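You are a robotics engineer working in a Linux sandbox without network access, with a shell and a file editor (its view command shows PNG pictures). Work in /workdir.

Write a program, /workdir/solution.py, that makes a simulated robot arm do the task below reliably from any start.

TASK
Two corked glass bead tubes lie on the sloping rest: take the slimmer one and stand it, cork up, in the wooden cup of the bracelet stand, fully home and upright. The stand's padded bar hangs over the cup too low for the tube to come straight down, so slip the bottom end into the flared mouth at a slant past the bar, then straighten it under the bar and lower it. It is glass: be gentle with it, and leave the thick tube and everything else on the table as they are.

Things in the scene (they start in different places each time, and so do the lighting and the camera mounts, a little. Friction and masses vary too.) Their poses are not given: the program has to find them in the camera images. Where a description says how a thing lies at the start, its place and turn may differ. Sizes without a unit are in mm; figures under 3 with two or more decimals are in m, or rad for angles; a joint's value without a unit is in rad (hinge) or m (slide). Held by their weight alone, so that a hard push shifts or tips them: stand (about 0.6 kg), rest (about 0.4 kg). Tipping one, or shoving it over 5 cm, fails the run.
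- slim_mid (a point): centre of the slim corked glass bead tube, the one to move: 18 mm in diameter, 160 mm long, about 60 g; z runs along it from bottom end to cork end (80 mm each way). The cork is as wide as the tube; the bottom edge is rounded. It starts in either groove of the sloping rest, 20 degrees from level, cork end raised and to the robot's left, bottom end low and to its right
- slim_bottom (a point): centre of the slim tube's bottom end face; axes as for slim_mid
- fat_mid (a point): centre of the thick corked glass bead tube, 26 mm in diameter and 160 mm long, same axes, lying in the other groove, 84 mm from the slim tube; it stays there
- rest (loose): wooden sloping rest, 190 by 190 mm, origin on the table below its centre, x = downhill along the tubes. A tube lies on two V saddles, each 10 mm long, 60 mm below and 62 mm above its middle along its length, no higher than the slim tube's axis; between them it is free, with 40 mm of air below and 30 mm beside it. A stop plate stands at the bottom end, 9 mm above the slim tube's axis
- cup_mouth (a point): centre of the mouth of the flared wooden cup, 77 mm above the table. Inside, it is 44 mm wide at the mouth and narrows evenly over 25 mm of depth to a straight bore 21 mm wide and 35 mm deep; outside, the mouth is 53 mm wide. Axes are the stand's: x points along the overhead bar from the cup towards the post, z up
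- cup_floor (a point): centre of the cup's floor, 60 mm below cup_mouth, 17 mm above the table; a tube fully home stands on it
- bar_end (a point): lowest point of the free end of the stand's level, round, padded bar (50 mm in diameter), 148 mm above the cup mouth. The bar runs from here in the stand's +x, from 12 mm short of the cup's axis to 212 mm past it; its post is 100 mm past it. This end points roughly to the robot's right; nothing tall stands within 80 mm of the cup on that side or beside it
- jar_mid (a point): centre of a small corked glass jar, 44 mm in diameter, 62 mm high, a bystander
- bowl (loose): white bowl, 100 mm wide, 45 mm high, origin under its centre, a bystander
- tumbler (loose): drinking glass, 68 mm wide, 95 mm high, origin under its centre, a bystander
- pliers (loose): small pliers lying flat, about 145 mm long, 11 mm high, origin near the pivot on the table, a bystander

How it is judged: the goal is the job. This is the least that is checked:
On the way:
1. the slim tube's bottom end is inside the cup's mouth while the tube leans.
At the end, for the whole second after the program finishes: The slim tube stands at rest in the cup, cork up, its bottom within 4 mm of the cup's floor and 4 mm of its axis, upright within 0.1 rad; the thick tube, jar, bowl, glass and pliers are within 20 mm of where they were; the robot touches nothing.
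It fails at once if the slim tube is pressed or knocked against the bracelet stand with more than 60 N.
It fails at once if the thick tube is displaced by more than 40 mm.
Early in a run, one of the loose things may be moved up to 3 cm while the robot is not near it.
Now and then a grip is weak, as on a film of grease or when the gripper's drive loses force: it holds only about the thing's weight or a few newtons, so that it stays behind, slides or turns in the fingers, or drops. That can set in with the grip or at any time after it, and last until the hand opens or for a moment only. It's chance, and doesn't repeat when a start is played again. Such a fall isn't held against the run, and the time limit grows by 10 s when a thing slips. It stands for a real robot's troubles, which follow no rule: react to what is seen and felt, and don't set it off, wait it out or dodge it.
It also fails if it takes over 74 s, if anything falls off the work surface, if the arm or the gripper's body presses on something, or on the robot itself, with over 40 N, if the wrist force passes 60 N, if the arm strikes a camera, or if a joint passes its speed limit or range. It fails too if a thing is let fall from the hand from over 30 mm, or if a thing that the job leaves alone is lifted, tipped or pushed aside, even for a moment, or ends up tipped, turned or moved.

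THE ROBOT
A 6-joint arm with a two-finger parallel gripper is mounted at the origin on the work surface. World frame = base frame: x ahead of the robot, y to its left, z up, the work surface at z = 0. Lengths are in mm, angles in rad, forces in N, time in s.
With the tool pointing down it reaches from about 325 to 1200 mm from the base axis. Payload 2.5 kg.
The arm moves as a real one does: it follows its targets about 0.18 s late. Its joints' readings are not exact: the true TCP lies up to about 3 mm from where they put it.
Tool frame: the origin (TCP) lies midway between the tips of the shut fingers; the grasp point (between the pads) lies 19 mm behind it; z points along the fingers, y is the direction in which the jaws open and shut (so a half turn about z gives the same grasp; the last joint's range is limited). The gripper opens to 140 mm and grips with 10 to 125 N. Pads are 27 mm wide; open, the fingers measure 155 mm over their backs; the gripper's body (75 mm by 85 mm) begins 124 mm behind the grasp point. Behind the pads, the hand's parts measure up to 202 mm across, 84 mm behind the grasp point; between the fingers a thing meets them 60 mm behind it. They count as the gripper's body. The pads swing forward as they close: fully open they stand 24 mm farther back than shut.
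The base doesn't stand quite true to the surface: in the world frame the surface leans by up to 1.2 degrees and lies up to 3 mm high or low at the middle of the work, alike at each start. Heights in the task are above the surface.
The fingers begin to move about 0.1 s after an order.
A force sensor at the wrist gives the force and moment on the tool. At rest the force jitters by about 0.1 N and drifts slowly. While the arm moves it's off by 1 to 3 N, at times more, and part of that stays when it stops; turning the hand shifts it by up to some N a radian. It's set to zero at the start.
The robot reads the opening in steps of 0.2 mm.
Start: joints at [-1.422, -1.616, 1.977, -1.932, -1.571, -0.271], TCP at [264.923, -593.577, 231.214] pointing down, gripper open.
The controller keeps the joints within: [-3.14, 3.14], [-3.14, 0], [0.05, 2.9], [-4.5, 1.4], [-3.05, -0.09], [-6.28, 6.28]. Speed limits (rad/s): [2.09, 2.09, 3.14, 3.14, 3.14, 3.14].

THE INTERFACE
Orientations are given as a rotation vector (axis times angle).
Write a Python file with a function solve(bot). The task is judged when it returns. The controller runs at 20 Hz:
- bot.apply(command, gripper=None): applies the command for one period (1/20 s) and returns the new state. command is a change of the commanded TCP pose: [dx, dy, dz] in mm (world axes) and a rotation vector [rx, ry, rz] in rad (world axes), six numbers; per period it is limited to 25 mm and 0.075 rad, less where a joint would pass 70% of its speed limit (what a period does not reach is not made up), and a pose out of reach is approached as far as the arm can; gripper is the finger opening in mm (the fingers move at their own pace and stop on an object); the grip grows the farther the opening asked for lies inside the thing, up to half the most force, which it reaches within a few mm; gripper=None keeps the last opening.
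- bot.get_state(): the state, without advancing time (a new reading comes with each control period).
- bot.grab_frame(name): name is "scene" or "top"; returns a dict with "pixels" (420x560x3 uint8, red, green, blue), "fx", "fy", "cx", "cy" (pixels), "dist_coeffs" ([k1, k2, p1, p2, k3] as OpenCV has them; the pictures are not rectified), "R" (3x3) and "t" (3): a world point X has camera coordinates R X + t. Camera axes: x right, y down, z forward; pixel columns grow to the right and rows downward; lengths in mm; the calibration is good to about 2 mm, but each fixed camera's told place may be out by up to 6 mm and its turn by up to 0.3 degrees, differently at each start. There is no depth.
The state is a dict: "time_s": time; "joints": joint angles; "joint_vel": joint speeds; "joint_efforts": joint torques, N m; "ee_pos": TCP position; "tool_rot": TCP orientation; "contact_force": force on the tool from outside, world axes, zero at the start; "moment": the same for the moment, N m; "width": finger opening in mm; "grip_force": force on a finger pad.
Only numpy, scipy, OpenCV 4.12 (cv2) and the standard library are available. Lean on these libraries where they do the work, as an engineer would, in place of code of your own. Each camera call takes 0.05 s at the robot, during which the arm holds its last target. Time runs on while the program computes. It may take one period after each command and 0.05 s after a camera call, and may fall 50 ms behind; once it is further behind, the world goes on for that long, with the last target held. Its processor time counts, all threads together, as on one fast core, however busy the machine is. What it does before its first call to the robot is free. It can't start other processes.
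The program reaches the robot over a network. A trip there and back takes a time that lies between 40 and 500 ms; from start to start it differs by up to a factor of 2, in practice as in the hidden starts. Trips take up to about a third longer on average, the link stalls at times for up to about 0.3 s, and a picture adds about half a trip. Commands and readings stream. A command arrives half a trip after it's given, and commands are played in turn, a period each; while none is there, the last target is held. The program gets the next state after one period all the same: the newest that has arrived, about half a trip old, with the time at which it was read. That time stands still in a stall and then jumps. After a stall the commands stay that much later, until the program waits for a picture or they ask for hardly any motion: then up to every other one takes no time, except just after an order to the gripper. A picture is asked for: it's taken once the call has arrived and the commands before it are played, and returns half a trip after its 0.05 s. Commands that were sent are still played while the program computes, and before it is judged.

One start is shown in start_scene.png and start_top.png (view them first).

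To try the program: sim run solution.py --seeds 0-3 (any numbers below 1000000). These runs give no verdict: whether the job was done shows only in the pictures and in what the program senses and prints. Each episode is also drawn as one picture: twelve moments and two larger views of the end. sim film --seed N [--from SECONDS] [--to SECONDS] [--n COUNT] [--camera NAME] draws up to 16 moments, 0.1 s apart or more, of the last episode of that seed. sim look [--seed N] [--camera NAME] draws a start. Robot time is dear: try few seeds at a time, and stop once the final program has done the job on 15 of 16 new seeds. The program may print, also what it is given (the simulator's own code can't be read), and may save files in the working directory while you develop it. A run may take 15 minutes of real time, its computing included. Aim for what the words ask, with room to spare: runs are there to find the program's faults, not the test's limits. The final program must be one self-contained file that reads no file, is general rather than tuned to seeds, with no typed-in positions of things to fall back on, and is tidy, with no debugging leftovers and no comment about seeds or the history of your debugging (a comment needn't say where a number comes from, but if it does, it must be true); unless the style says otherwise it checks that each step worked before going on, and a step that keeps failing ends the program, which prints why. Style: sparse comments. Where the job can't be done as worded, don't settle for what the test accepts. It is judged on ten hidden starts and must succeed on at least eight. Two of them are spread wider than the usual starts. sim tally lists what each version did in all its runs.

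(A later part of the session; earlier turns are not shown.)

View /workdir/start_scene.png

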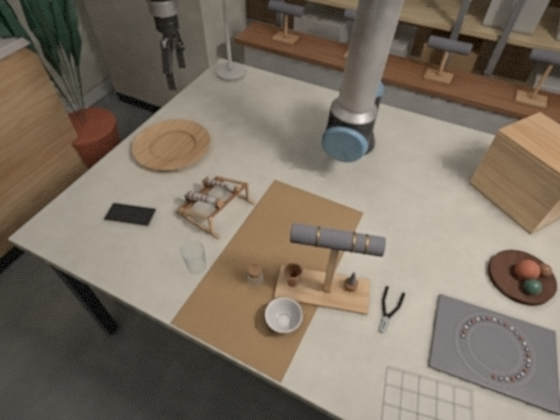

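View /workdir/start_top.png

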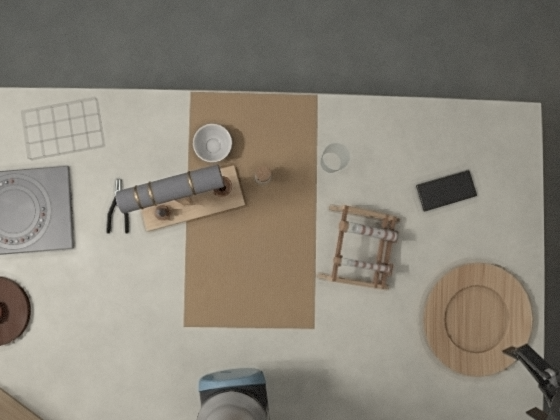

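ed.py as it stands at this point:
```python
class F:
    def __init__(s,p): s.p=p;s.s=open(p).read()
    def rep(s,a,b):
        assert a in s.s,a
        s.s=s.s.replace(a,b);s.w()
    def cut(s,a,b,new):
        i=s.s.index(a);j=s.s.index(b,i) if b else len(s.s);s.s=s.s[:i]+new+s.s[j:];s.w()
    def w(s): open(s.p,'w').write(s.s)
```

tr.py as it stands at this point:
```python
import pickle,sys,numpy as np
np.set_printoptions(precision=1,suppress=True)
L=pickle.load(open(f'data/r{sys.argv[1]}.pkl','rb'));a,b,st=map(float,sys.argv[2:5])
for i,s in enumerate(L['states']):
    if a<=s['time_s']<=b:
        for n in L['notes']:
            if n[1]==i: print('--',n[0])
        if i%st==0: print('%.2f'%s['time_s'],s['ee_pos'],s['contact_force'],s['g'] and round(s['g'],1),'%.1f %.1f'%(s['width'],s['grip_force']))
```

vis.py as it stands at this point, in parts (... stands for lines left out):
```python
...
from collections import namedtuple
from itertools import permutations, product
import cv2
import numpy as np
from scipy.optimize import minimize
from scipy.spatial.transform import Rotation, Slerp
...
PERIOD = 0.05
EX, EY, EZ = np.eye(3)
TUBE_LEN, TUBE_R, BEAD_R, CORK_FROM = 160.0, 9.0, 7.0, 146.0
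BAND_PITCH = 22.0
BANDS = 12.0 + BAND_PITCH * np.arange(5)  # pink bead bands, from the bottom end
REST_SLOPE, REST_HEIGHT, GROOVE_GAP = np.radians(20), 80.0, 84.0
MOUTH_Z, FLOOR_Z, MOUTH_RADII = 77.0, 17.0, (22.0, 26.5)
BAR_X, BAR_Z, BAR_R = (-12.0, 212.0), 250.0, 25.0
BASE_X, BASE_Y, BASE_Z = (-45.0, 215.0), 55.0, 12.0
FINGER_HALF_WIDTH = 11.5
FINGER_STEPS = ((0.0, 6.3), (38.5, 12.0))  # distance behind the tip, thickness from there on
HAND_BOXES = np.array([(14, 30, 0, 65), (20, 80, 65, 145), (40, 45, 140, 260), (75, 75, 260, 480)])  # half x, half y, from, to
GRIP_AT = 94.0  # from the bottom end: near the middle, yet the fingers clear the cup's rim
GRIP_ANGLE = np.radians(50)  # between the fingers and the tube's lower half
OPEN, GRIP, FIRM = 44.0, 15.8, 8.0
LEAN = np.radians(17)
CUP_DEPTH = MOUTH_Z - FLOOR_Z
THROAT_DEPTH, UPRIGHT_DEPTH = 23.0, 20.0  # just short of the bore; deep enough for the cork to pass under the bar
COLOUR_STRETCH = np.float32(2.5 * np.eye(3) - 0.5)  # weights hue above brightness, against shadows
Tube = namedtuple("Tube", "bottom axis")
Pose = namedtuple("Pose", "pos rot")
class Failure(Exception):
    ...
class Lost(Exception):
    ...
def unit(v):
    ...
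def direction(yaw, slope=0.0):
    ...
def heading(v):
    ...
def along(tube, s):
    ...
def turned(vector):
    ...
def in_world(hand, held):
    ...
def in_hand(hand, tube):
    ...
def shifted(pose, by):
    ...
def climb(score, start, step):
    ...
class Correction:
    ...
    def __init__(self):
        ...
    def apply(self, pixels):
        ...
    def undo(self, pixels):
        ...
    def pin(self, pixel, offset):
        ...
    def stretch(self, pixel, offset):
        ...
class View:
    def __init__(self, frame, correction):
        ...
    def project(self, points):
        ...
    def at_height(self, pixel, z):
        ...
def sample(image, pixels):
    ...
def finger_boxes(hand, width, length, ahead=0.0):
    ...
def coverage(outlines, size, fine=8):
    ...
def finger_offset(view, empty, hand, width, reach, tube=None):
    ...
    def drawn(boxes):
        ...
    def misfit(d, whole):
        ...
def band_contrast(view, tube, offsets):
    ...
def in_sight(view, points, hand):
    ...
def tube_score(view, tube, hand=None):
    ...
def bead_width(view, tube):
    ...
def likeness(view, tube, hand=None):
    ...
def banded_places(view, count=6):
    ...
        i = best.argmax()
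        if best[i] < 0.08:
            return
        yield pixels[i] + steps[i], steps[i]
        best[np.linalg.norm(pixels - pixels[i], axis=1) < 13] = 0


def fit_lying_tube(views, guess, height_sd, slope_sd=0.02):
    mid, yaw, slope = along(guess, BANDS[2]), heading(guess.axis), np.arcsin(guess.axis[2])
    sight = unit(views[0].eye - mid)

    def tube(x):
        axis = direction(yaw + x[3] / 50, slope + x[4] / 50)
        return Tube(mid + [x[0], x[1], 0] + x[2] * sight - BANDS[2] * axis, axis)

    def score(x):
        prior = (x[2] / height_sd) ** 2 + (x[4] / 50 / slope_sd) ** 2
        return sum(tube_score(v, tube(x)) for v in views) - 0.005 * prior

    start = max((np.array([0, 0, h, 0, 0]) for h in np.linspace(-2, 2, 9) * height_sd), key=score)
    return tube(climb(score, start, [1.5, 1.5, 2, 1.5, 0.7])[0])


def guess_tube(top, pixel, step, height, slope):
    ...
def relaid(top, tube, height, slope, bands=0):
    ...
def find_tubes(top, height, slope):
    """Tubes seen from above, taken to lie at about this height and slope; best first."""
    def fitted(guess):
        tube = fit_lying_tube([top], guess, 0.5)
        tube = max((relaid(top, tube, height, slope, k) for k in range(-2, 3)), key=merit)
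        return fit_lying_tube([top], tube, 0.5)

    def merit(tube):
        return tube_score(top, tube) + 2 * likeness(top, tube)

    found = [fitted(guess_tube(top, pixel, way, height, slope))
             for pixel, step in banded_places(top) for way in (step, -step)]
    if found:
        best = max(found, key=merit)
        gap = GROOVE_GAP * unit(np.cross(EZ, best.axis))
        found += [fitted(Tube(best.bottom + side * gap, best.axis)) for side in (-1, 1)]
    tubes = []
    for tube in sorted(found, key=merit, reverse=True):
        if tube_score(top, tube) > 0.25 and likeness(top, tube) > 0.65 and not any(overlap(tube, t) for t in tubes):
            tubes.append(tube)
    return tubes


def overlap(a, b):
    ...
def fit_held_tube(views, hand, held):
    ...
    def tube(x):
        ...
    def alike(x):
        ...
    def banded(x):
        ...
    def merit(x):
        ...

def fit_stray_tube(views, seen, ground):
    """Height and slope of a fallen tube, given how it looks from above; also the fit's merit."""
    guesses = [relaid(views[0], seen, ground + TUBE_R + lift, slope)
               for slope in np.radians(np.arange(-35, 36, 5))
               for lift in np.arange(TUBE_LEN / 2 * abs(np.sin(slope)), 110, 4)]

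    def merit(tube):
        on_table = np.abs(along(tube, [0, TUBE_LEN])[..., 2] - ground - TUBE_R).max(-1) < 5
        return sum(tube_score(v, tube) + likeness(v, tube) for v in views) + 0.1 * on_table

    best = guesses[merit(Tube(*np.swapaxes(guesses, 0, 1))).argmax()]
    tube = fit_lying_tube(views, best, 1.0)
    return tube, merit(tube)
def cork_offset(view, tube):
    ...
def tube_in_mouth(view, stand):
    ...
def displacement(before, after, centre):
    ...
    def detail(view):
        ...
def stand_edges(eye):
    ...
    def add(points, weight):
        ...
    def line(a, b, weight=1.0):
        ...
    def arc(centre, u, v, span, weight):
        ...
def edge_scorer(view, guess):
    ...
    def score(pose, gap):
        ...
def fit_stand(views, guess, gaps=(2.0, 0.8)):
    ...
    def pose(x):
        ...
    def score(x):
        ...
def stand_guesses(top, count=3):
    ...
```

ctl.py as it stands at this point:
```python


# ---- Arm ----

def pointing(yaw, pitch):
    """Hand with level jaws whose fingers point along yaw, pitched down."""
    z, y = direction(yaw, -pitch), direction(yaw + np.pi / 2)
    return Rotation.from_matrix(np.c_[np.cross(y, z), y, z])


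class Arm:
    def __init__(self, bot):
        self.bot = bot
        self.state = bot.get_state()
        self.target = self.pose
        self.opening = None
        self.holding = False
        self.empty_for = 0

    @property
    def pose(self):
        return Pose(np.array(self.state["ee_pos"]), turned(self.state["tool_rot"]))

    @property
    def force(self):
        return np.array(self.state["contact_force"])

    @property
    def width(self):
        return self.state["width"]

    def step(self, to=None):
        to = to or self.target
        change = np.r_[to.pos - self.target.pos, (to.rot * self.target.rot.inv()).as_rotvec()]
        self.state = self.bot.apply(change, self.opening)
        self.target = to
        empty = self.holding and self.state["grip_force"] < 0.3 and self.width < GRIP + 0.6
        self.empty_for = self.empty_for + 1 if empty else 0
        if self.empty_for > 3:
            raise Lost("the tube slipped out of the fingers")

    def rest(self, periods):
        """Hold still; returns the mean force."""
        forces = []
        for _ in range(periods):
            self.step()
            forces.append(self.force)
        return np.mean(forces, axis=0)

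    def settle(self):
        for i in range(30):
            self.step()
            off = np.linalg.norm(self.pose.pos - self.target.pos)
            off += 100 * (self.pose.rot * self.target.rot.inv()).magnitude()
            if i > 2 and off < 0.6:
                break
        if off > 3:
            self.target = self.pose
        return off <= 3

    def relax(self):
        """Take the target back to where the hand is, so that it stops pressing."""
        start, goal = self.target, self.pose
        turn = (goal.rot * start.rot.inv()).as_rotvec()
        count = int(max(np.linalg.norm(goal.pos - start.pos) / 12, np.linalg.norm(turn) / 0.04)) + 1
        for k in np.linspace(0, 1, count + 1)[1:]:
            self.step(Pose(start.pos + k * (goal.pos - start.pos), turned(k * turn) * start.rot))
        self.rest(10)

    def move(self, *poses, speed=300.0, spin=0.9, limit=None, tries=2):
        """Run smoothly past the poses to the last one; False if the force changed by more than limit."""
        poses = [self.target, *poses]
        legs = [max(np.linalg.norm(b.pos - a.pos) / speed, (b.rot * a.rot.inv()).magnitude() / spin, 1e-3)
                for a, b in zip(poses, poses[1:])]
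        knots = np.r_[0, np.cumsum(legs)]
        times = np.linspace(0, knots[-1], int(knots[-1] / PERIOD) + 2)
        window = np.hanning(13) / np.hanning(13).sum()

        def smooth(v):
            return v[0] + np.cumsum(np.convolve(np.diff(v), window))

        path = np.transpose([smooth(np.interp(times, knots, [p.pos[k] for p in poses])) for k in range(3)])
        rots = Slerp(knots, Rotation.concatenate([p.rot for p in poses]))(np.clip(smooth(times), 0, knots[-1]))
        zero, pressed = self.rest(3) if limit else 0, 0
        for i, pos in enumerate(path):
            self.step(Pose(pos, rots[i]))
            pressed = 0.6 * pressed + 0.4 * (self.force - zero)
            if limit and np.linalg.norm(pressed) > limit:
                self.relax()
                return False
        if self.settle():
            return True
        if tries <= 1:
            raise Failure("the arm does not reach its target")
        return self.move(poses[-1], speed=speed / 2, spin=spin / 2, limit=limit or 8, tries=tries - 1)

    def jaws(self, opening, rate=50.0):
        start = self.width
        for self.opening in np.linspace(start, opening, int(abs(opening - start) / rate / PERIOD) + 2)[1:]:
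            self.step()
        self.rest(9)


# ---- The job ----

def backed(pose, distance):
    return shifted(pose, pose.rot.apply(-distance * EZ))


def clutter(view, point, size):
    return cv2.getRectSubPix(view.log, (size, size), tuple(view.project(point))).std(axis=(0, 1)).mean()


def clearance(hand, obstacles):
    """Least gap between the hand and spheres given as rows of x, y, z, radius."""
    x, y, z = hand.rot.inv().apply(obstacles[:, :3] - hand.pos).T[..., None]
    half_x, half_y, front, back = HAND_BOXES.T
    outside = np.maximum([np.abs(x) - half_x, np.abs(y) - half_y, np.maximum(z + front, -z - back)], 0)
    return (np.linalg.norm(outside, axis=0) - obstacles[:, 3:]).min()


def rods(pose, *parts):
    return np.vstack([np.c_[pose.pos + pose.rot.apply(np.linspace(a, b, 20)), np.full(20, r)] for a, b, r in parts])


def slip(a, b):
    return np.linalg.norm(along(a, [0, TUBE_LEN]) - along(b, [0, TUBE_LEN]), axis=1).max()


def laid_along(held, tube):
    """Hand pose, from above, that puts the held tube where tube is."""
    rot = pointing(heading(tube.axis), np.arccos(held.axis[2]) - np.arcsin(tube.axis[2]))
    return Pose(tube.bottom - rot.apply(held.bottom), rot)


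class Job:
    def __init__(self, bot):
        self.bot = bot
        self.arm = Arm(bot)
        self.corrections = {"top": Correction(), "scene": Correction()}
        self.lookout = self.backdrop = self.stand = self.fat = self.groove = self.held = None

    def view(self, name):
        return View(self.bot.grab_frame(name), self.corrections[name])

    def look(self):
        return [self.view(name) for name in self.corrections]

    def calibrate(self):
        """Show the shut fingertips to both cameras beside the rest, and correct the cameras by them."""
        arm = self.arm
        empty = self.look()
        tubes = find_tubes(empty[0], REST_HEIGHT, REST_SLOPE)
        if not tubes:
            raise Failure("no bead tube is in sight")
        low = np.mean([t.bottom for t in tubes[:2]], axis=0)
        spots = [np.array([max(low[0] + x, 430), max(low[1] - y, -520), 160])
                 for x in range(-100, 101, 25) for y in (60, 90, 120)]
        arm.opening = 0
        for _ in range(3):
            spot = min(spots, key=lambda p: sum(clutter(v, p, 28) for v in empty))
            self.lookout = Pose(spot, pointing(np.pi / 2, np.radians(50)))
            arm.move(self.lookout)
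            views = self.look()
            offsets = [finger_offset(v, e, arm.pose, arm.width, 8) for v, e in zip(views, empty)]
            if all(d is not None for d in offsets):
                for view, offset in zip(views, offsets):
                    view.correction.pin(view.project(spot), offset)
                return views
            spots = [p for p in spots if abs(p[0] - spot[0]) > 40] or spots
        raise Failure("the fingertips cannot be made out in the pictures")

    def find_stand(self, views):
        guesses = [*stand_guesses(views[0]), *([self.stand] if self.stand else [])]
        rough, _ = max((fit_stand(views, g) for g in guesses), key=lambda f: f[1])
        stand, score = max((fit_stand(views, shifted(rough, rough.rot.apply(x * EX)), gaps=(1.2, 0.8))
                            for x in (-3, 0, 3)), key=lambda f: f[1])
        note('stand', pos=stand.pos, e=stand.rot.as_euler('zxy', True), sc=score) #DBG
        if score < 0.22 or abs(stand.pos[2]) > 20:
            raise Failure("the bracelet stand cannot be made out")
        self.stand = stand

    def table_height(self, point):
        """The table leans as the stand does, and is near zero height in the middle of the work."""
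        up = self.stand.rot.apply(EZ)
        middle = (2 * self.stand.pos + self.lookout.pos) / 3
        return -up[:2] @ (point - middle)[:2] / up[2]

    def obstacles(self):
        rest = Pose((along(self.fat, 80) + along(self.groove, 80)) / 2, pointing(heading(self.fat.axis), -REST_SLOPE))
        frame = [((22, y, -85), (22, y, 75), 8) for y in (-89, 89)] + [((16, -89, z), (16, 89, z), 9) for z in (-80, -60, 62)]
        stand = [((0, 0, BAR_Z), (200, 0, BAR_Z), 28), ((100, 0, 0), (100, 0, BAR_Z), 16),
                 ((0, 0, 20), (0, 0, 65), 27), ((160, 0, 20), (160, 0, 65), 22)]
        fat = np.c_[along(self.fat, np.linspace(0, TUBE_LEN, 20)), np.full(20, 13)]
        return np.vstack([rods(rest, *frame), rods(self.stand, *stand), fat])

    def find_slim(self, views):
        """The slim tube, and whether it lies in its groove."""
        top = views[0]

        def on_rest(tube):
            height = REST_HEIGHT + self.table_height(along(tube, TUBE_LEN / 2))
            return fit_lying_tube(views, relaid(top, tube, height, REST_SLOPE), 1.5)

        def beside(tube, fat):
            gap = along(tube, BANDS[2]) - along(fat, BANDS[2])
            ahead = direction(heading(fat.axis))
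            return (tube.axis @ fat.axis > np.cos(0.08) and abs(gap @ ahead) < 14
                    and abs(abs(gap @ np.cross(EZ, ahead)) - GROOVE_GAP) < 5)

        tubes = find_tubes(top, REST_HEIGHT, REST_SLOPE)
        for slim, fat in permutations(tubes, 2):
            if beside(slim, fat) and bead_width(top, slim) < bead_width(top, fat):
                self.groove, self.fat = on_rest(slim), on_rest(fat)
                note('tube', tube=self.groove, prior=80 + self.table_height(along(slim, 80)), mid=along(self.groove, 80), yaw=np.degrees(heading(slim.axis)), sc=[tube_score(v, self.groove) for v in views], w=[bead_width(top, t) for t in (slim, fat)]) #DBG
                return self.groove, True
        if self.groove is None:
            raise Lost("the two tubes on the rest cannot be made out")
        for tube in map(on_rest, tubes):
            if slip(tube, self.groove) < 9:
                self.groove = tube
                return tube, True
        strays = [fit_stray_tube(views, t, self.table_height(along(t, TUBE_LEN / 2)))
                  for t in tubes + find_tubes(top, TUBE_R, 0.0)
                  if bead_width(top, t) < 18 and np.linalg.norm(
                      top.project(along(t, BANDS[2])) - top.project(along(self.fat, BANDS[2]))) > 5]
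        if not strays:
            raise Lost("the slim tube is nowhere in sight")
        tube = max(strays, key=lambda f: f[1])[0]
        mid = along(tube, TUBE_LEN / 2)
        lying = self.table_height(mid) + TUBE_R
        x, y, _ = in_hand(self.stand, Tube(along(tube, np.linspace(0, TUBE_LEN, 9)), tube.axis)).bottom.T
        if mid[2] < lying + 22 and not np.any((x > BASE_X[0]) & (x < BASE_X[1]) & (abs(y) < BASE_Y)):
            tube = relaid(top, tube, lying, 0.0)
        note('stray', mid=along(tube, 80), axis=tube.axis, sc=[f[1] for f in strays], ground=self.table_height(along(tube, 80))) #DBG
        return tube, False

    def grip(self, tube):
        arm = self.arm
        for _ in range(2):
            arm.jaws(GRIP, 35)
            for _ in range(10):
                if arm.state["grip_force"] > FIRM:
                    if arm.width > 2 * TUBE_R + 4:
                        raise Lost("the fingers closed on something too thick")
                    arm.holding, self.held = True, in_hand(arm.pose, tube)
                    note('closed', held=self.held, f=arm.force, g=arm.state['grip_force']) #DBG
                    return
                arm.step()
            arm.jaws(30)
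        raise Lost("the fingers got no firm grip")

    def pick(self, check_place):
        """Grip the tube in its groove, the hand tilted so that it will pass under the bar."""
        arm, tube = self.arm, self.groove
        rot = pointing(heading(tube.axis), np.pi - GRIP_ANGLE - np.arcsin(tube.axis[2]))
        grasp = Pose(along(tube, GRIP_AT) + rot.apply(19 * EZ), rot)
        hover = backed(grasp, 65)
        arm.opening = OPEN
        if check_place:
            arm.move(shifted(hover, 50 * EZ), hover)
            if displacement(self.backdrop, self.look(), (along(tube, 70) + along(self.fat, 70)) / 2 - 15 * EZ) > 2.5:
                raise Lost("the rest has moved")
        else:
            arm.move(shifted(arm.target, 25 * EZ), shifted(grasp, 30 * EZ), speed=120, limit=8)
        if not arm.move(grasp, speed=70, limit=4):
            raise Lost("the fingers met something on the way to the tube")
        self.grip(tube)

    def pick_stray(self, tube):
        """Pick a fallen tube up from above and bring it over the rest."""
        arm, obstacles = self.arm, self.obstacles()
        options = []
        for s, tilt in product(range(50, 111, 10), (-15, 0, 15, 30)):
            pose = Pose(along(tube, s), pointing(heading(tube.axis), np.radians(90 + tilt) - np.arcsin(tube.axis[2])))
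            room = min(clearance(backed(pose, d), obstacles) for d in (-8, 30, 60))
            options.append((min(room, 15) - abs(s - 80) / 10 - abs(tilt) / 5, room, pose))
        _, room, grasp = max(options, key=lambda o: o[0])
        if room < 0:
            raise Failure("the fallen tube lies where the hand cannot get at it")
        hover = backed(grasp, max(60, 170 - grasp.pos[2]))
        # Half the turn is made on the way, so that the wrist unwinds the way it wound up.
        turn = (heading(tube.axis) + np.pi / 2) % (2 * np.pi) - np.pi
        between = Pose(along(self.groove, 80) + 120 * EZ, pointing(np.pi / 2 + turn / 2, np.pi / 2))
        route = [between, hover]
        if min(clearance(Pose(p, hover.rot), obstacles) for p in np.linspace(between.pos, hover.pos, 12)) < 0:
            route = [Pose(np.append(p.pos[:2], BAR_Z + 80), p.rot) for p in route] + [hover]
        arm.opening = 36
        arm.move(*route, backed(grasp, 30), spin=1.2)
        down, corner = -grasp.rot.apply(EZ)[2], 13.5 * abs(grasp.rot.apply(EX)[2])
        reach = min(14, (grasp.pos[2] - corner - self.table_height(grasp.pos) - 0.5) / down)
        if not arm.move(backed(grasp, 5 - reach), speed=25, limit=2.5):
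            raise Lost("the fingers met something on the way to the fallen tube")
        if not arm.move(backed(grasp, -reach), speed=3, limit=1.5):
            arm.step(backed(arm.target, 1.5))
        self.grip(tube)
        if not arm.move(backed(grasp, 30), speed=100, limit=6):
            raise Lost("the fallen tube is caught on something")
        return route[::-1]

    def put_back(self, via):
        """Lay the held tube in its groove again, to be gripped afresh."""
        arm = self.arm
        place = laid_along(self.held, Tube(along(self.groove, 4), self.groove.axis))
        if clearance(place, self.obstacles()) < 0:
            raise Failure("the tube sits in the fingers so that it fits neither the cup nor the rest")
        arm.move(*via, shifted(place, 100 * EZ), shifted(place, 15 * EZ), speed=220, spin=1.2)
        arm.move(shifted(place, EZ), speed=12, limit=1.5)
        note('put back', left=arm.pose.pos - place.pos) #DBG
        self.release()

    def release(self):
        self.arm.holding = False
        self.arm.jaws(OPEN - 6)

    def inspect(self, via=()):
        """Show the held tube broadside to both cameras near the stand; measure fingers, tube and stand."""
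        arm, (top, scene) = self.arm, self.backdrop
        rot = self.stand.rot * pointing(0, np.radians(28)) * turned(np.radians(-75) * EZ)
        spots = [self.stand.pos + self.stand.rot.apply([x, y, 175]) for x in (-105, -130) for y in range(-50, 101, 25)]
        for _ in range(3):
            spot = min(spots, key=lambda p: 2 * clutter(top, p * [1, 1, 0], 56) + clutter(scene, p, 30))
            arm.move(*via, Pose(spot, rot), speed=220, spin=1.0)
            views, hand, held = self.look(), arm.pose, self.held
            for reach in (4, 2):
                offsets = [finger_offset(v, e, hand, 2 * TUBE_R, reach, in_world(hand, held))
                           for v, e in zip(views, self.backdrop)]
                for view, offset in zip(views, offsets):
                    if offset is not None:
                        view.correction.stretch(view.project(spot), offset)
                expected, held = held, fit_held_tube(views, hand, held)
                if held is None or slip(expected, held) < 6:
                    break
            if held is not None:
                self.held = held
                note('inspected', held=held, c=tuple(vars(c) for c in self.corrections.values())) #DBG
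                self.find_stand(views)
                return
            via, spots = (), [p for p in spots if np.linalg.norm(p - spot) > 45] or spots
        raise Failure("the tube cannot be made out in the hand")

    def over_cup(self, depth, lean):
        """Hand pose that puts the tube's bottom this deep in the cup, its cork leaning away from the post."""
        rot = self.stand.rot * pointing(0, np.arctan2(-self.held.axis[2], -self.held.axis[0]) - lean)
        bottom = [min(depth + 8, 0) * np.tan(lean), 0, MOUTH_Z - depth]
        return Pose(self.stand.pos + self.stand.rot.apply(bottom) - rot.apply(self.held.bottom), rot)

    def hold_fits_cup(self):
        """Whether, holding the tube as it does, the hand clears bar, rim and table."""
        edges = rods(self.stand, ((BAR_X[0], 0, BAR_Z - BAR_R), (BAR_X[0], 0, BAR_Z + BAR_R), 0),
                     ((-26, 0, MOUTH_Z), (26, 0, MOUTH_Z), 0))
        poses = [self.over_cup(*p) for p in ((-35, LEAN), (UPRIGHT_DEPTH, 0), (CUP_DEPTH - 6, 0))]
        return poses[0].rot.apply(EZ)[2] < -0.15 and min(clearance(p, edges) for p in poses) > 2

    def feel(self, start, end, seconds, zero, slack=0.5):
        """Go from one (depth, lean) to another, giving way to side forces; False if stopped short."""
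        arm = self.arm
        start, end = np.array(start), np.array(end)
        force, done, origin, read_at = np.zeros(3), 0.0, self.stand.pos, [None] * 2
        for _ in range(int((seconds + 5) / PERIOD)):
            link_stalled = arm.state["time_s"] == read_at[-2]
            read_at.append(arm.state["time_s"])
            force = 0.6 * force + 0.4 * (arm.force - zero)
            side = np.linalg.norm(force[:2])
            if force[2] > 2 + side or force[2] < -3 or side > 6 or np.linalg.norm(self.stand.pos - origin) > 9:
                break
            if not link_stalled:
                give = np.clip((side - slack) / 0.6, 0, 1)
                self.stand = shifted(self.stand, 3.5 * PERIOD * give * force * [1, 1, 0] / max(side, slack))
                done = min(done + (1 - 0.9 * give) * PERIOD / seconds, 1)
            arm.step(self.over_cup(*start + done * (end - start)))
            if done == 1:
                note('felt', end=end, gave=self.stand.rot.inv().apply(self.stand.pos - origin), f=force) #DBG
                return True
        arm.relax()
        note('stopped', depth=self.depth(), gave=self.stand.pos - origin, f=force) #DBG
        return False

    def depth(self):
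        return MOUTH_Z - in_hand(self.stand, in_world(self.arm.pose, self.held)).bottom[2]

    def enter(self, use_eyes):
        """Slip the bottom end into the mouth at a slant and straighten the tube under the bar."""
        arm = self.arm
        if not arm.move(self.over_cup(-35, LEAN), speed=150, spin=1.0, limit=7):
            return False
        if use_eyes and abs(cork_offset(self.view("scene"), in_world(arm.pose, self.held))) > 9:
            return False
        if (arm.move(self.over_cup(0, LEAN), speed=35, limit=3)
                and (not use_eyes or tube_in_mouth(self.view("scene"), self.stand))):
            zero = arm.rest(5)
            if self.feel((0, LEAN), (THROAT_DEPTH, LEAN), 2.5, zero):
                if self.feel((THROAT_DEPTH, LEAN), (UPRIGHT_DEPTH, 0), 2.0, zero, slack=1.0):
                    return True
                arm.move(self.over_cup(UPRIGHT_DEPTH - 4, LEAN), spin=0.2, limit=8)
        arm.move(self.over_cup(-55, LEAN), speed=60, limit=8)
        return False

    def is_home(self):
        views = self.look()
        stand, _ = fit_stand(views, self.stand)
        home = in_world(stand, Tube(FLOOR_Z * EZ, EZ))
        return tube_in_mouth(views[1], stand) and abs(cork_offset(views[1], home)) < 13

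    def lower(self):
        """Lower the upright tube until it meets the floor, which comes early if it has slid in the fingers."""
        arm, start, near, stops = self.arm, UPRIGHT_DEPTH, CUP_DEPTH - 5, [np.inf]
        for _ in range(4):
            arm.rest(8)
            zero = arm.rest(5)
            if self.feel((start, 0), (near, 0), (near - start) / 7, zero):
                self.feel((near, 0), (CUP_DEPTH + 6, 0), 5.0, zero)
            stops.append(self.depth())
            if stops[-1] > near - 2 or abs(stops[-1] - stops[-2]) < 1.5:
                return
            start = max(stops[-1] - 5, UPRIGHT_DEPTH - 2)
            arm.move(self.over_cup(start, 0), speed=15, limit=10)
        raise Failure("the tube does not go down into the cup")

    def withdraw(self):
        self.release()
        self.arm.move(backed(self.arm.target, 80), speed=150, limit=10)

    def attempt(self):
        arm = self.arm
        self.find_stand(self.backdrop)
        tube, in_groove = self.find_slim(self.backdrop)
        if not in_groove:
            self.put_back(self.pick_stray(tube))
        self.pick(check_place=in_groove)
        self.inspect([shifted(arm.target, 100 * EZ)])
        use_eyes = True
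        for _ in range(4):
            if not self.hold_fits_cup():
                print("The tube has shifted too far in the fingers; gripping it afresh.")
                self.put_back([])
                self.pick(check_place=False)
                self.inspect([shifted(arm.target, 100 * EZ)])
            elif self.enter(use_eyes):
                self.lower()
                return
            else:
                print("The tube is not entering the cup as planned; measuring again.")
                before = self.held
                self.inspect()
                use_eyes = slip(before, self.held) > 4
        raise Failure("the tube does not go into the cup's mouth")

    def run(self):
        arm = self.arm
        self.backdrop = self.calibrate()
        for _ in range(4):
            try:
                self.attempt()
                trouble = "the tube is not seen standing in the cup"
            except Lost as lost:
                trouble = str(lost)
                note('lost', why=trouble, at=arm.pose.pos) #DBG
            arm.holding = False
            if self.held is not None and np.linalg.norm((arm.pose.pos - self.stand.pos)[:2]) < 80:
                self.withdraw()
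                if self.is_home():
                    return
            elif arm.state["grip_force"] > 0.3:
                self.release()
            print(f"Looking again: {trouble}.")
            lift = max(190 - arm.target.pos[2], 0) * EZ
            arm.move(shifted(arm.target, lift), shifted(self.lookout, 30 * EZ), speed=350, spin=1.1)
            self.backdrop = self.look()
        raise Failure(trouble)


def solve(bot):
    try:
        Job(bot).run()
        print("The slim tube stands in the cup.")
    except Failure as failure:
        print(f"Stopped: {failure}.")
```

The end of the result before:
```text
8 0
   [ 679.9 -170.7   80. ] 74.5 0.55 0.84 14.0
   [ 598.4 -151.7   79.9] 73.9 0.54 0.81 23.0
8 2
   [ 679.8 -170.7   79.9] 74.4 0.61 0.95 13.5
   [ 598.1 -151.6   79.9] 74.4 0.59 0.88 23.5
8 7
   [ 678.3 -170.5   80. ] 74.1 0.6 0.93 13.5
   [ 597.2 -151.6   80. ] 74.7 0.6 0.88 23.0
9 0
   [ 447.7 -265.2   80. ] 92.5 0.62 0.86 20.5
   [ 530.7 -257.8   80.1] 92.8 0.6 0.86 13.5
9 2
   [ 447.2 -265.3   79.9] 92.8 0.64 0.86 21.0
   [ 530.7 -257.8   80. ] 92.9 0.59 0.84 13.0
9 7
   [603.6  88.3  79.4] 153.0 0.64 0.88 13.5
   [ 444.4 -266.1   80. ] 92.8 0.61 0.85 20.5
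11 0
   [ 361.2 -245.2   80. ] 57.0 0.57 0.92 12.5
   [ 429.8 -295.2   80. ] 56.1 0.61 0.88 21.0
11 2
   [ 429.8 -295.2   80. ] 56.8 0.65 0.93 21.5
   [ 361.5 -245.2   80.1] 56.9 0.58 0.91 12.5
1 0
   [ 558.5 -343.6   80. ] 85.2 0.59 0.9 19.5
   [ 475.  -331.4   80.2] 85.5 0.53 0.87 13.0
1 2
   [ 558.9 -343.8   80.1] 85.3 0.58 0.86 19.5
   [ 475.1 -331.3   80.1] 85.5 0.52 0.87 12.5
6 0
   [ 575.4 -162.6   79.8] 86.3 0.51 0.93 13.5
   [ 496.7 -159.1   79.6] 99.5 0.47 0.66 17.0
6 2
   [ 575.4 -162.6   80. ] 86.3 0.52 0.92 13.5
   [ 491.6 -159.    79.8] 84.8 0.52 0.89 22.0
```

```bash
cd /workdir; export OMP_NUM_THREADS=1; python3 - <<'E'
from ed import F
f=F('vis.py')
f.rep("height_sd, slope_sd=0.02)","height_sd, colour_weight=0.0, slope_sd=0.02)")
f.rep("        return sum(tube_score(v, tube(x)) for v in views) - 0.005 * prior","        t = tube(x)\n        colours = colour_weight and colour_weight * likeness(views[0], t)\n        return sum(tube_score(v, t) for v in views) + colours - 0.005 * prior")
f.rep("return fit_lying_tube([top], tube, 0.5)","return fit_lying_tube([top], tube, 0.5, colour_weight=0.5)")
f.rep("fit_lying_tube([top], guess, 0.5)","fit_lying_tube([top], guess, 0.5, colour_weight=0.5)")
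c=F('ctl.py');c.rep("pointing(heading(self.fat.axis), -REST","pointing(heading(self.groove.axis), -REST")
E
cat > t7.py <<'E'
from vis import *
import pickle,glob,time
FR=[(p,f) for p in sorted(glob.glob('data/s?.pkl')) for f in pickle.load(open(p,'rb'))['top']]
FR+=[(p,pickle.load(open(p,'rb'))['frames'][j][1]) for p in sorted(glob.glob('data/r*.pkl')) for j in(0,2)]
t=time.time();bad=0
for p,f in FR:
    v=View(f,Correction());T=find_tubes(v,80,REST_SLOPE);w=sorted(bead_width(v,t) for t in T)
    ok=len(T)==2 and T[0].axis@T[1].axis>np.cos(.045) and abs(np.linalg.norm(along(T[0],56)-along(T[1],56))-84)<2 and w[0]<16 and w[1]>18
    if not ok: bad+=1;print(p,[(along(t,80).round(),np.degrees(heading(t.axis)).round(1),likeness(v,t).round(2)) for t in T],w)
print(bad,len(FR),(time.time()-t)/len(FR))
E
python3 t7.py; python3 tr.py 9 9.3 10.9 1; python3 tr.py 7 10.5 11.3 1
```

```text
data/s6.pkl [(array([ 576., -163.,   80.]), np.float64(86.2), np.float64(0.92)), (array([ 498., -159.,   80.]), np.float64(99.0), np.float64(0.68))] [np.float64(13.0), np.float64(21.5)]
data/s6.pkl [(array([ 575., -162.,   80.]), np.float64(86.2), np.float64(0.94)), (array([ 496., -159.,   80.]), np.float64(97.5), np.float64(0.72))] [np.float64(13.0), np.float64(18.5)]
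data/r10.pkl [(array([ 552., -214.,   80.]), np.float64(88.7), np.float64(0.86))] [np.float64(13.0)]
data/r6.pkl [(array([ 575., -162.,   80.]), np.float64(86.1), np.float64(0.93)), (array([ 495., -159.,   80.]), np.float64(98.2), np.float64(0.72))] [np.float64(13.5), np.float64(17.0)]
data/r8.pkl [(array([ 585., -198.,   80.]), np.float64(-108.9), np.float64(0.76)), (array([ 668., -219.,   80.]), np.float64(-107.2), np.float64(0.69))] [np.float64(12.0), np.float64(13.0)]
5 48 1.0379152595996857
9.34 [ 522.9 -257.1   62.5] [-0.  -0.   0.1] 25.8 32.6 0.0
9.39 [ 522.9 -257.1   62.5] [ 0.  -0.2 -0.1] 24.1 31.1 0.0
9.43 [ 522.9 -257.1   62.5] [-0.1 -0.2  0.1] 22.4 29.6 0.0
9.48 [ 522.9 -257.1   62.5] [ 0.  -0.2  0.1] 20.8 28.0 0.0
9.53 [ 522.9 -257.1   62.5] [-0.1 -0.2  0.1] 19.1 26.3 0.0
9.58 [ 522.9 -257.1   62.5] [-0.1 -0.2  0. ] 17.5 24.6 0.0
9.64 [ 522.9 -257.1   62.5] [1.4 0.5 0.6] 15.8 22.8 0.7
9.69 [ 523.1 -257.1   62.6] [ 0.1 -0.6  0.6] 15.8 21.1 0.0
9.74 [ 523.1 -257.2   62.7] [ 0.1 -0.4  0.7] 15.8 19.4 0.0
9.79 [ 523.1 -257.2   62.7] [ 0.3 -0.3  0.1] 15.8 17.9 2.3
9.84 [ 523.  -257.2   62.6] [-1.   1.2  3.6] 15.8 16.8 23.8
9.89 [ 523.  -257.2   62.7] [-0.7  0.9  2.5] 15.8 16.8 25.2
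9.94 [ 523.  -257.2   62.7] [-0.8  0.8  2.4] 15.8 16.8 25.2
9.99 [ 523.  -257.2   62.7] [-0.6  0.7  2.5] 15.8 16.8 25.2
10.03 [ 523.  -257.2   62.7] [-0.7  0.8  2.4] 15.8 16.8 25.2
10.09 [ 523.  -257.2   62.7] [-0.7  0.7  2.4] 15.8 16.8 25.2
-- closed
10.14 [ 523.  -257.2   62.7] [-0.7  0.9  2.4] 15.8 16.8 25.2
10.19 [ 523.  -257.2   62.7] [-0.8  0.8  2.5] 15.8 16.8 25.2
10.24 [ 523.  -257.2   62.7] [-0.6  0.7  2.5] 15.8 16.8 25.2
10.29 [ 523.  -257.2   62.7] [-0.7  0.8  2.6] 15.8 16.8 25.2
10.34 [ 523.  -257.2   62.7] [-0.7  0.7  2.3] 15.8 16.8 25.2
10.38 [ 523.  -257.2   62.7] [-0.1  0.1  1. ] 15.8 16.8 25.1
10.44 [ 522.9 -257.1   62.8] [ 0.3 -0.3 -0.7] 15.8 16.8 25.0
10.49 [ 522.8 -257.    63.3] [-0.3 -0.1 -1.2] 15.8 16.8 25.0
10.53 [ 522.8 -257.    64.3] [-0.3 -0.2 -1.4] 15.8 16.8 25.0
10.59 [ 522.7 -257.    66.9] [-0.4 -0.4 -1.8] 15.8 16.8 25.0
10.63 [ 522.7 -257.    69.9] [-0.  -0.5 -2.6] 15.8 16.8 25.0
10.69 [ 522.7 -257.    75.7] [-0.7 -0.8 -2.8] 15.8 16.8 25.0
10.72 [ 522.7 -257.    80. ] [ 0.3 -0.8 -2.4] 15.8 16.8 25.0
10.79 [ 522.8 -257.    90.4] [-0.8 -0.7 -2.2] 15.8 16.8 25.0
10.84 [ 523.  -257.1   99.5] [ 0.2 -0.9 -0.7] 15.8 16.8 25.0
10.89 [ 523.1 -257.   109.2] [ 0.8 -1.1 -0.8] 15.8 16.8 25.0
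10.52 [ 431.4 -122.    58.9] [0.  0.2 0.2] 24.1 31.0 0.0
10.57 [ 431.4 -122.    58.9] [-0.1  0.1  0. ] 22.4 29.3 0.0
10.62 [ 431.4 -122.    58.9] [0.1 0.4 0.2] 20.8 27.6 0.0
10.67 [ 431.4 -122.    58.9] [0.1 0.2 0.1] 19.1 25.9 0.0
10.72 [ 431.4 -122.    58.9] [-0.1  0.1  0.1] 17.5 24.2 0.0
10.78 [ 431.4 -122.    58.9] [-0.1  0.1  0. ] 15.8 22.5 0.0
10.82 [ 431.4 -122.    58.9] [0.8 0.4 0.6] 15.8 20.9 0.4
10.87 [ 431.5 -122.    59. ] [0.1 0.2 0.1] 15.8 19.2 0.0
10.93 [ 431.5 -122.    59. ] [-1.   1.1  2.3] 15.8 17.7 5.5
10.97 [ 431.5 -122.1   59.1] [-1.6  1.7  3.9] 15.8 16.8 26.5
11.02 [ 431.5 -122.1   59.1] [-1.4  1.6  3.6] 15.8 16.8 26.7
11.07 [ 431.5 -122.1   59.1] [-1.4  1.5  3.5] 15.8 16.8 26.7
11.12 [ 431.5 -122.1   59.1] [-1.3  1.6  3.5] 15.8 16.8 26.7
11.18 [ 431.5 -122.1   59.1] [-1.3  1.5  3.5] 15.8 16.8 26.7
11.22 [ 431.5 -122.1   59.1] [-1.3  1.4  3.5] 15.8 16.8 26.7
-- closed
11.28 [ 431.5 -122.1   59.1] [-1.3  1.5  3.6] 15.8 16.8 26.7
```

```bash
cd /workdir; export OMP_NUM_THREADS=1; python3 - <<'E'
from ed import F
f=F('vis.py')
f.cut("    def fitted(guess)","    def merit(tube):\n        return tube_score(top",'''    def fitted(guess):
        yaw = heading(guess.axis)
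        mids = np.array([along(relaid(top, guess, height, slope, k), BANDS[2]) for k in (-3, 3)])
        mids = np.linspace(*mids, 43)[:, None] + np.outer(np.arange(-10, 11, 2.5), direction(yaw + np.pi / 2))
        axes = np.array([direction(yaw + a, slope) for a in np.radians(np.arange(-18, 19, 2))])
        grid = np.reshape(np.broadcast_arrays(mids[:, :, None] - BANDS[2] * axes, axes), (2, -1, 3))
        grid = grid[:, np.argsort(-likeness(top, Tube(*grid)))[:60]]
        return fit_lying_tube([top], Tube(*grid[:, merit(Tube(*grid)).argmax()]), 0.5)

''')
f.rep("height_sd, colour_weight=0.0, slope_sd=0.02)","height_sd, slope_sd=0.02)")
f.rep("        t = tube(x)\n        colours = colour_weight and colour_weight * likeness(views[0], t)\n        return sum(tube_score(v, t) for v in views) + colours - 0.005 * prior","        return sum(tube_score(v, tube(x)) for v in views) - 0.005 * prior")
E
python3 t7.py
cat > t8.py <<'E'
from vis import *
import pickle,glob
for p in sorted(glob.glob('data/r*.pkl')):
    L=pickle.load(open(p,'rb'));k=[n[1] for n in L['notes'] if n[0]=='closed'][0];S=L['states'][k-22:k];z=np.mean([s['contact_force'] for s in S[:5]],0);y=turned(S[0]['tool_rot']).apply(EY)
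    print(p,' '.join('%.1f:%+.1f/%+.1f'%(s['width'],(s['contact_force']-z)@y,(s['contact_force']-z)[2]) for s in S if 17.3<s['width']<28))
E
python3 t8.py
```

```text
0 48 0.701463426152865
data/r0.pkl 27.6:+0.1/-0.0 25.9:+0.1/-0.0 24.2:+0.1/-0.2 22.5:+0.0/+0.0 20.9:-0.7/+0.0 19.2:+0.1/-0.0 17.9:+2.0/+1.0
data/r1.pkl 25.9:-0.1/+0.1 24.2:+0.1/+0.0 22.6:-0.4/+0.4 20.9:-0.6/-0.1 19.2:-0.4/-0.1 18.0:+0.5/+1.5
data/r10.pkl 26.8:+0.1/-0.1 25.9:+0.2/+0.0 24.2:+0.1/+0.1 21.7:-4.2/+1.1 20.9:-0.9/-0.2 19.2:-1.3/+0.1
data/r11.pkl 27.6:+0.0/-0.0 25.9:+0.1/+0.0 24.2:+0.0/+0.2 22.5:-0.9/+0.1 20.8:-1.1/+0.2 19.2:-0.6/+0.2 17.7:+0.8/+2.1
data/r2.pkl 26.8:-0.0/-0.1 24.6:-0.1/+0.0 22.9:-2.5/+0.3 21.7:-4.1/+0.5 19.7:-2.3/+0.6 18.5:-3.3/+0.2
data/r3.pkl 26.3:-0.1/-0.0 25.1:+0.1/+0.1 23.4:-0.0/-0.1 22.5:-0.1/-0.1 20.2:-4.2/+0.8 18.0:-1.9/+0.7
data/r4.pkl 27.7:-0.0/+0.2 26.0:-0.0/+0.1 24.6:+0.1/+0.2 22.9:-0.1/+0.0 21.1:-1.6/+0.7 19.4:-0.2/+0.8 18.0:-1.4/+1.0
data/r5.pkl 27.6:+0.0/-0.1 25.9:-0.0/-0.0 24.2:+0.1/+0.0 22.5:+0.0/+0.2 20.9:-0.9/+0.3 19.2:-0.1/+0.0 17.7:+0.8/+2.3
data/r6.pkl 27.7:-0.0/-0.1 26.0:-0.7/+0.0 24.6:-1.2/+0.7 22.9:-1.2/+0.8 21.4:-1.2/+0.9 21.4:-1.2/+0.9 21.4:-1.2/+0.9
data/r7.pkl 27.6:-0.2/+0.2 25.9:-0.1/+0.0 24.2:+0.0/+0.0 22.5:+0.0/-0.0 20.9:-0.8/+0.5 19.2:-0.1/+0.0 17.7:+0.5/+2.2
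data/r8.pkl 27.7:+0.0/+0.0 26.3:-0.0/-0.0 25.9:-0.0/+0.1 25.9:-0.0/+0.1 25.9:-0.0/+0.1 25.9:-0.0/+0.1 19.1:-1.0/+0.1 19.1:-1.0/+0.2 19.1:-1.1/+0.0 19.1:-1.1/+0.2 17.7:-0.1/+1.0
data/r9.pkl 26.3:-0.0/+0.1 24.6:+0.0/+0.0 22.8:-1.5/+0.6 21.1:-0.1/+0.6 19.4:-0.2/+0.7 17.9:-0.4/+0.1
```

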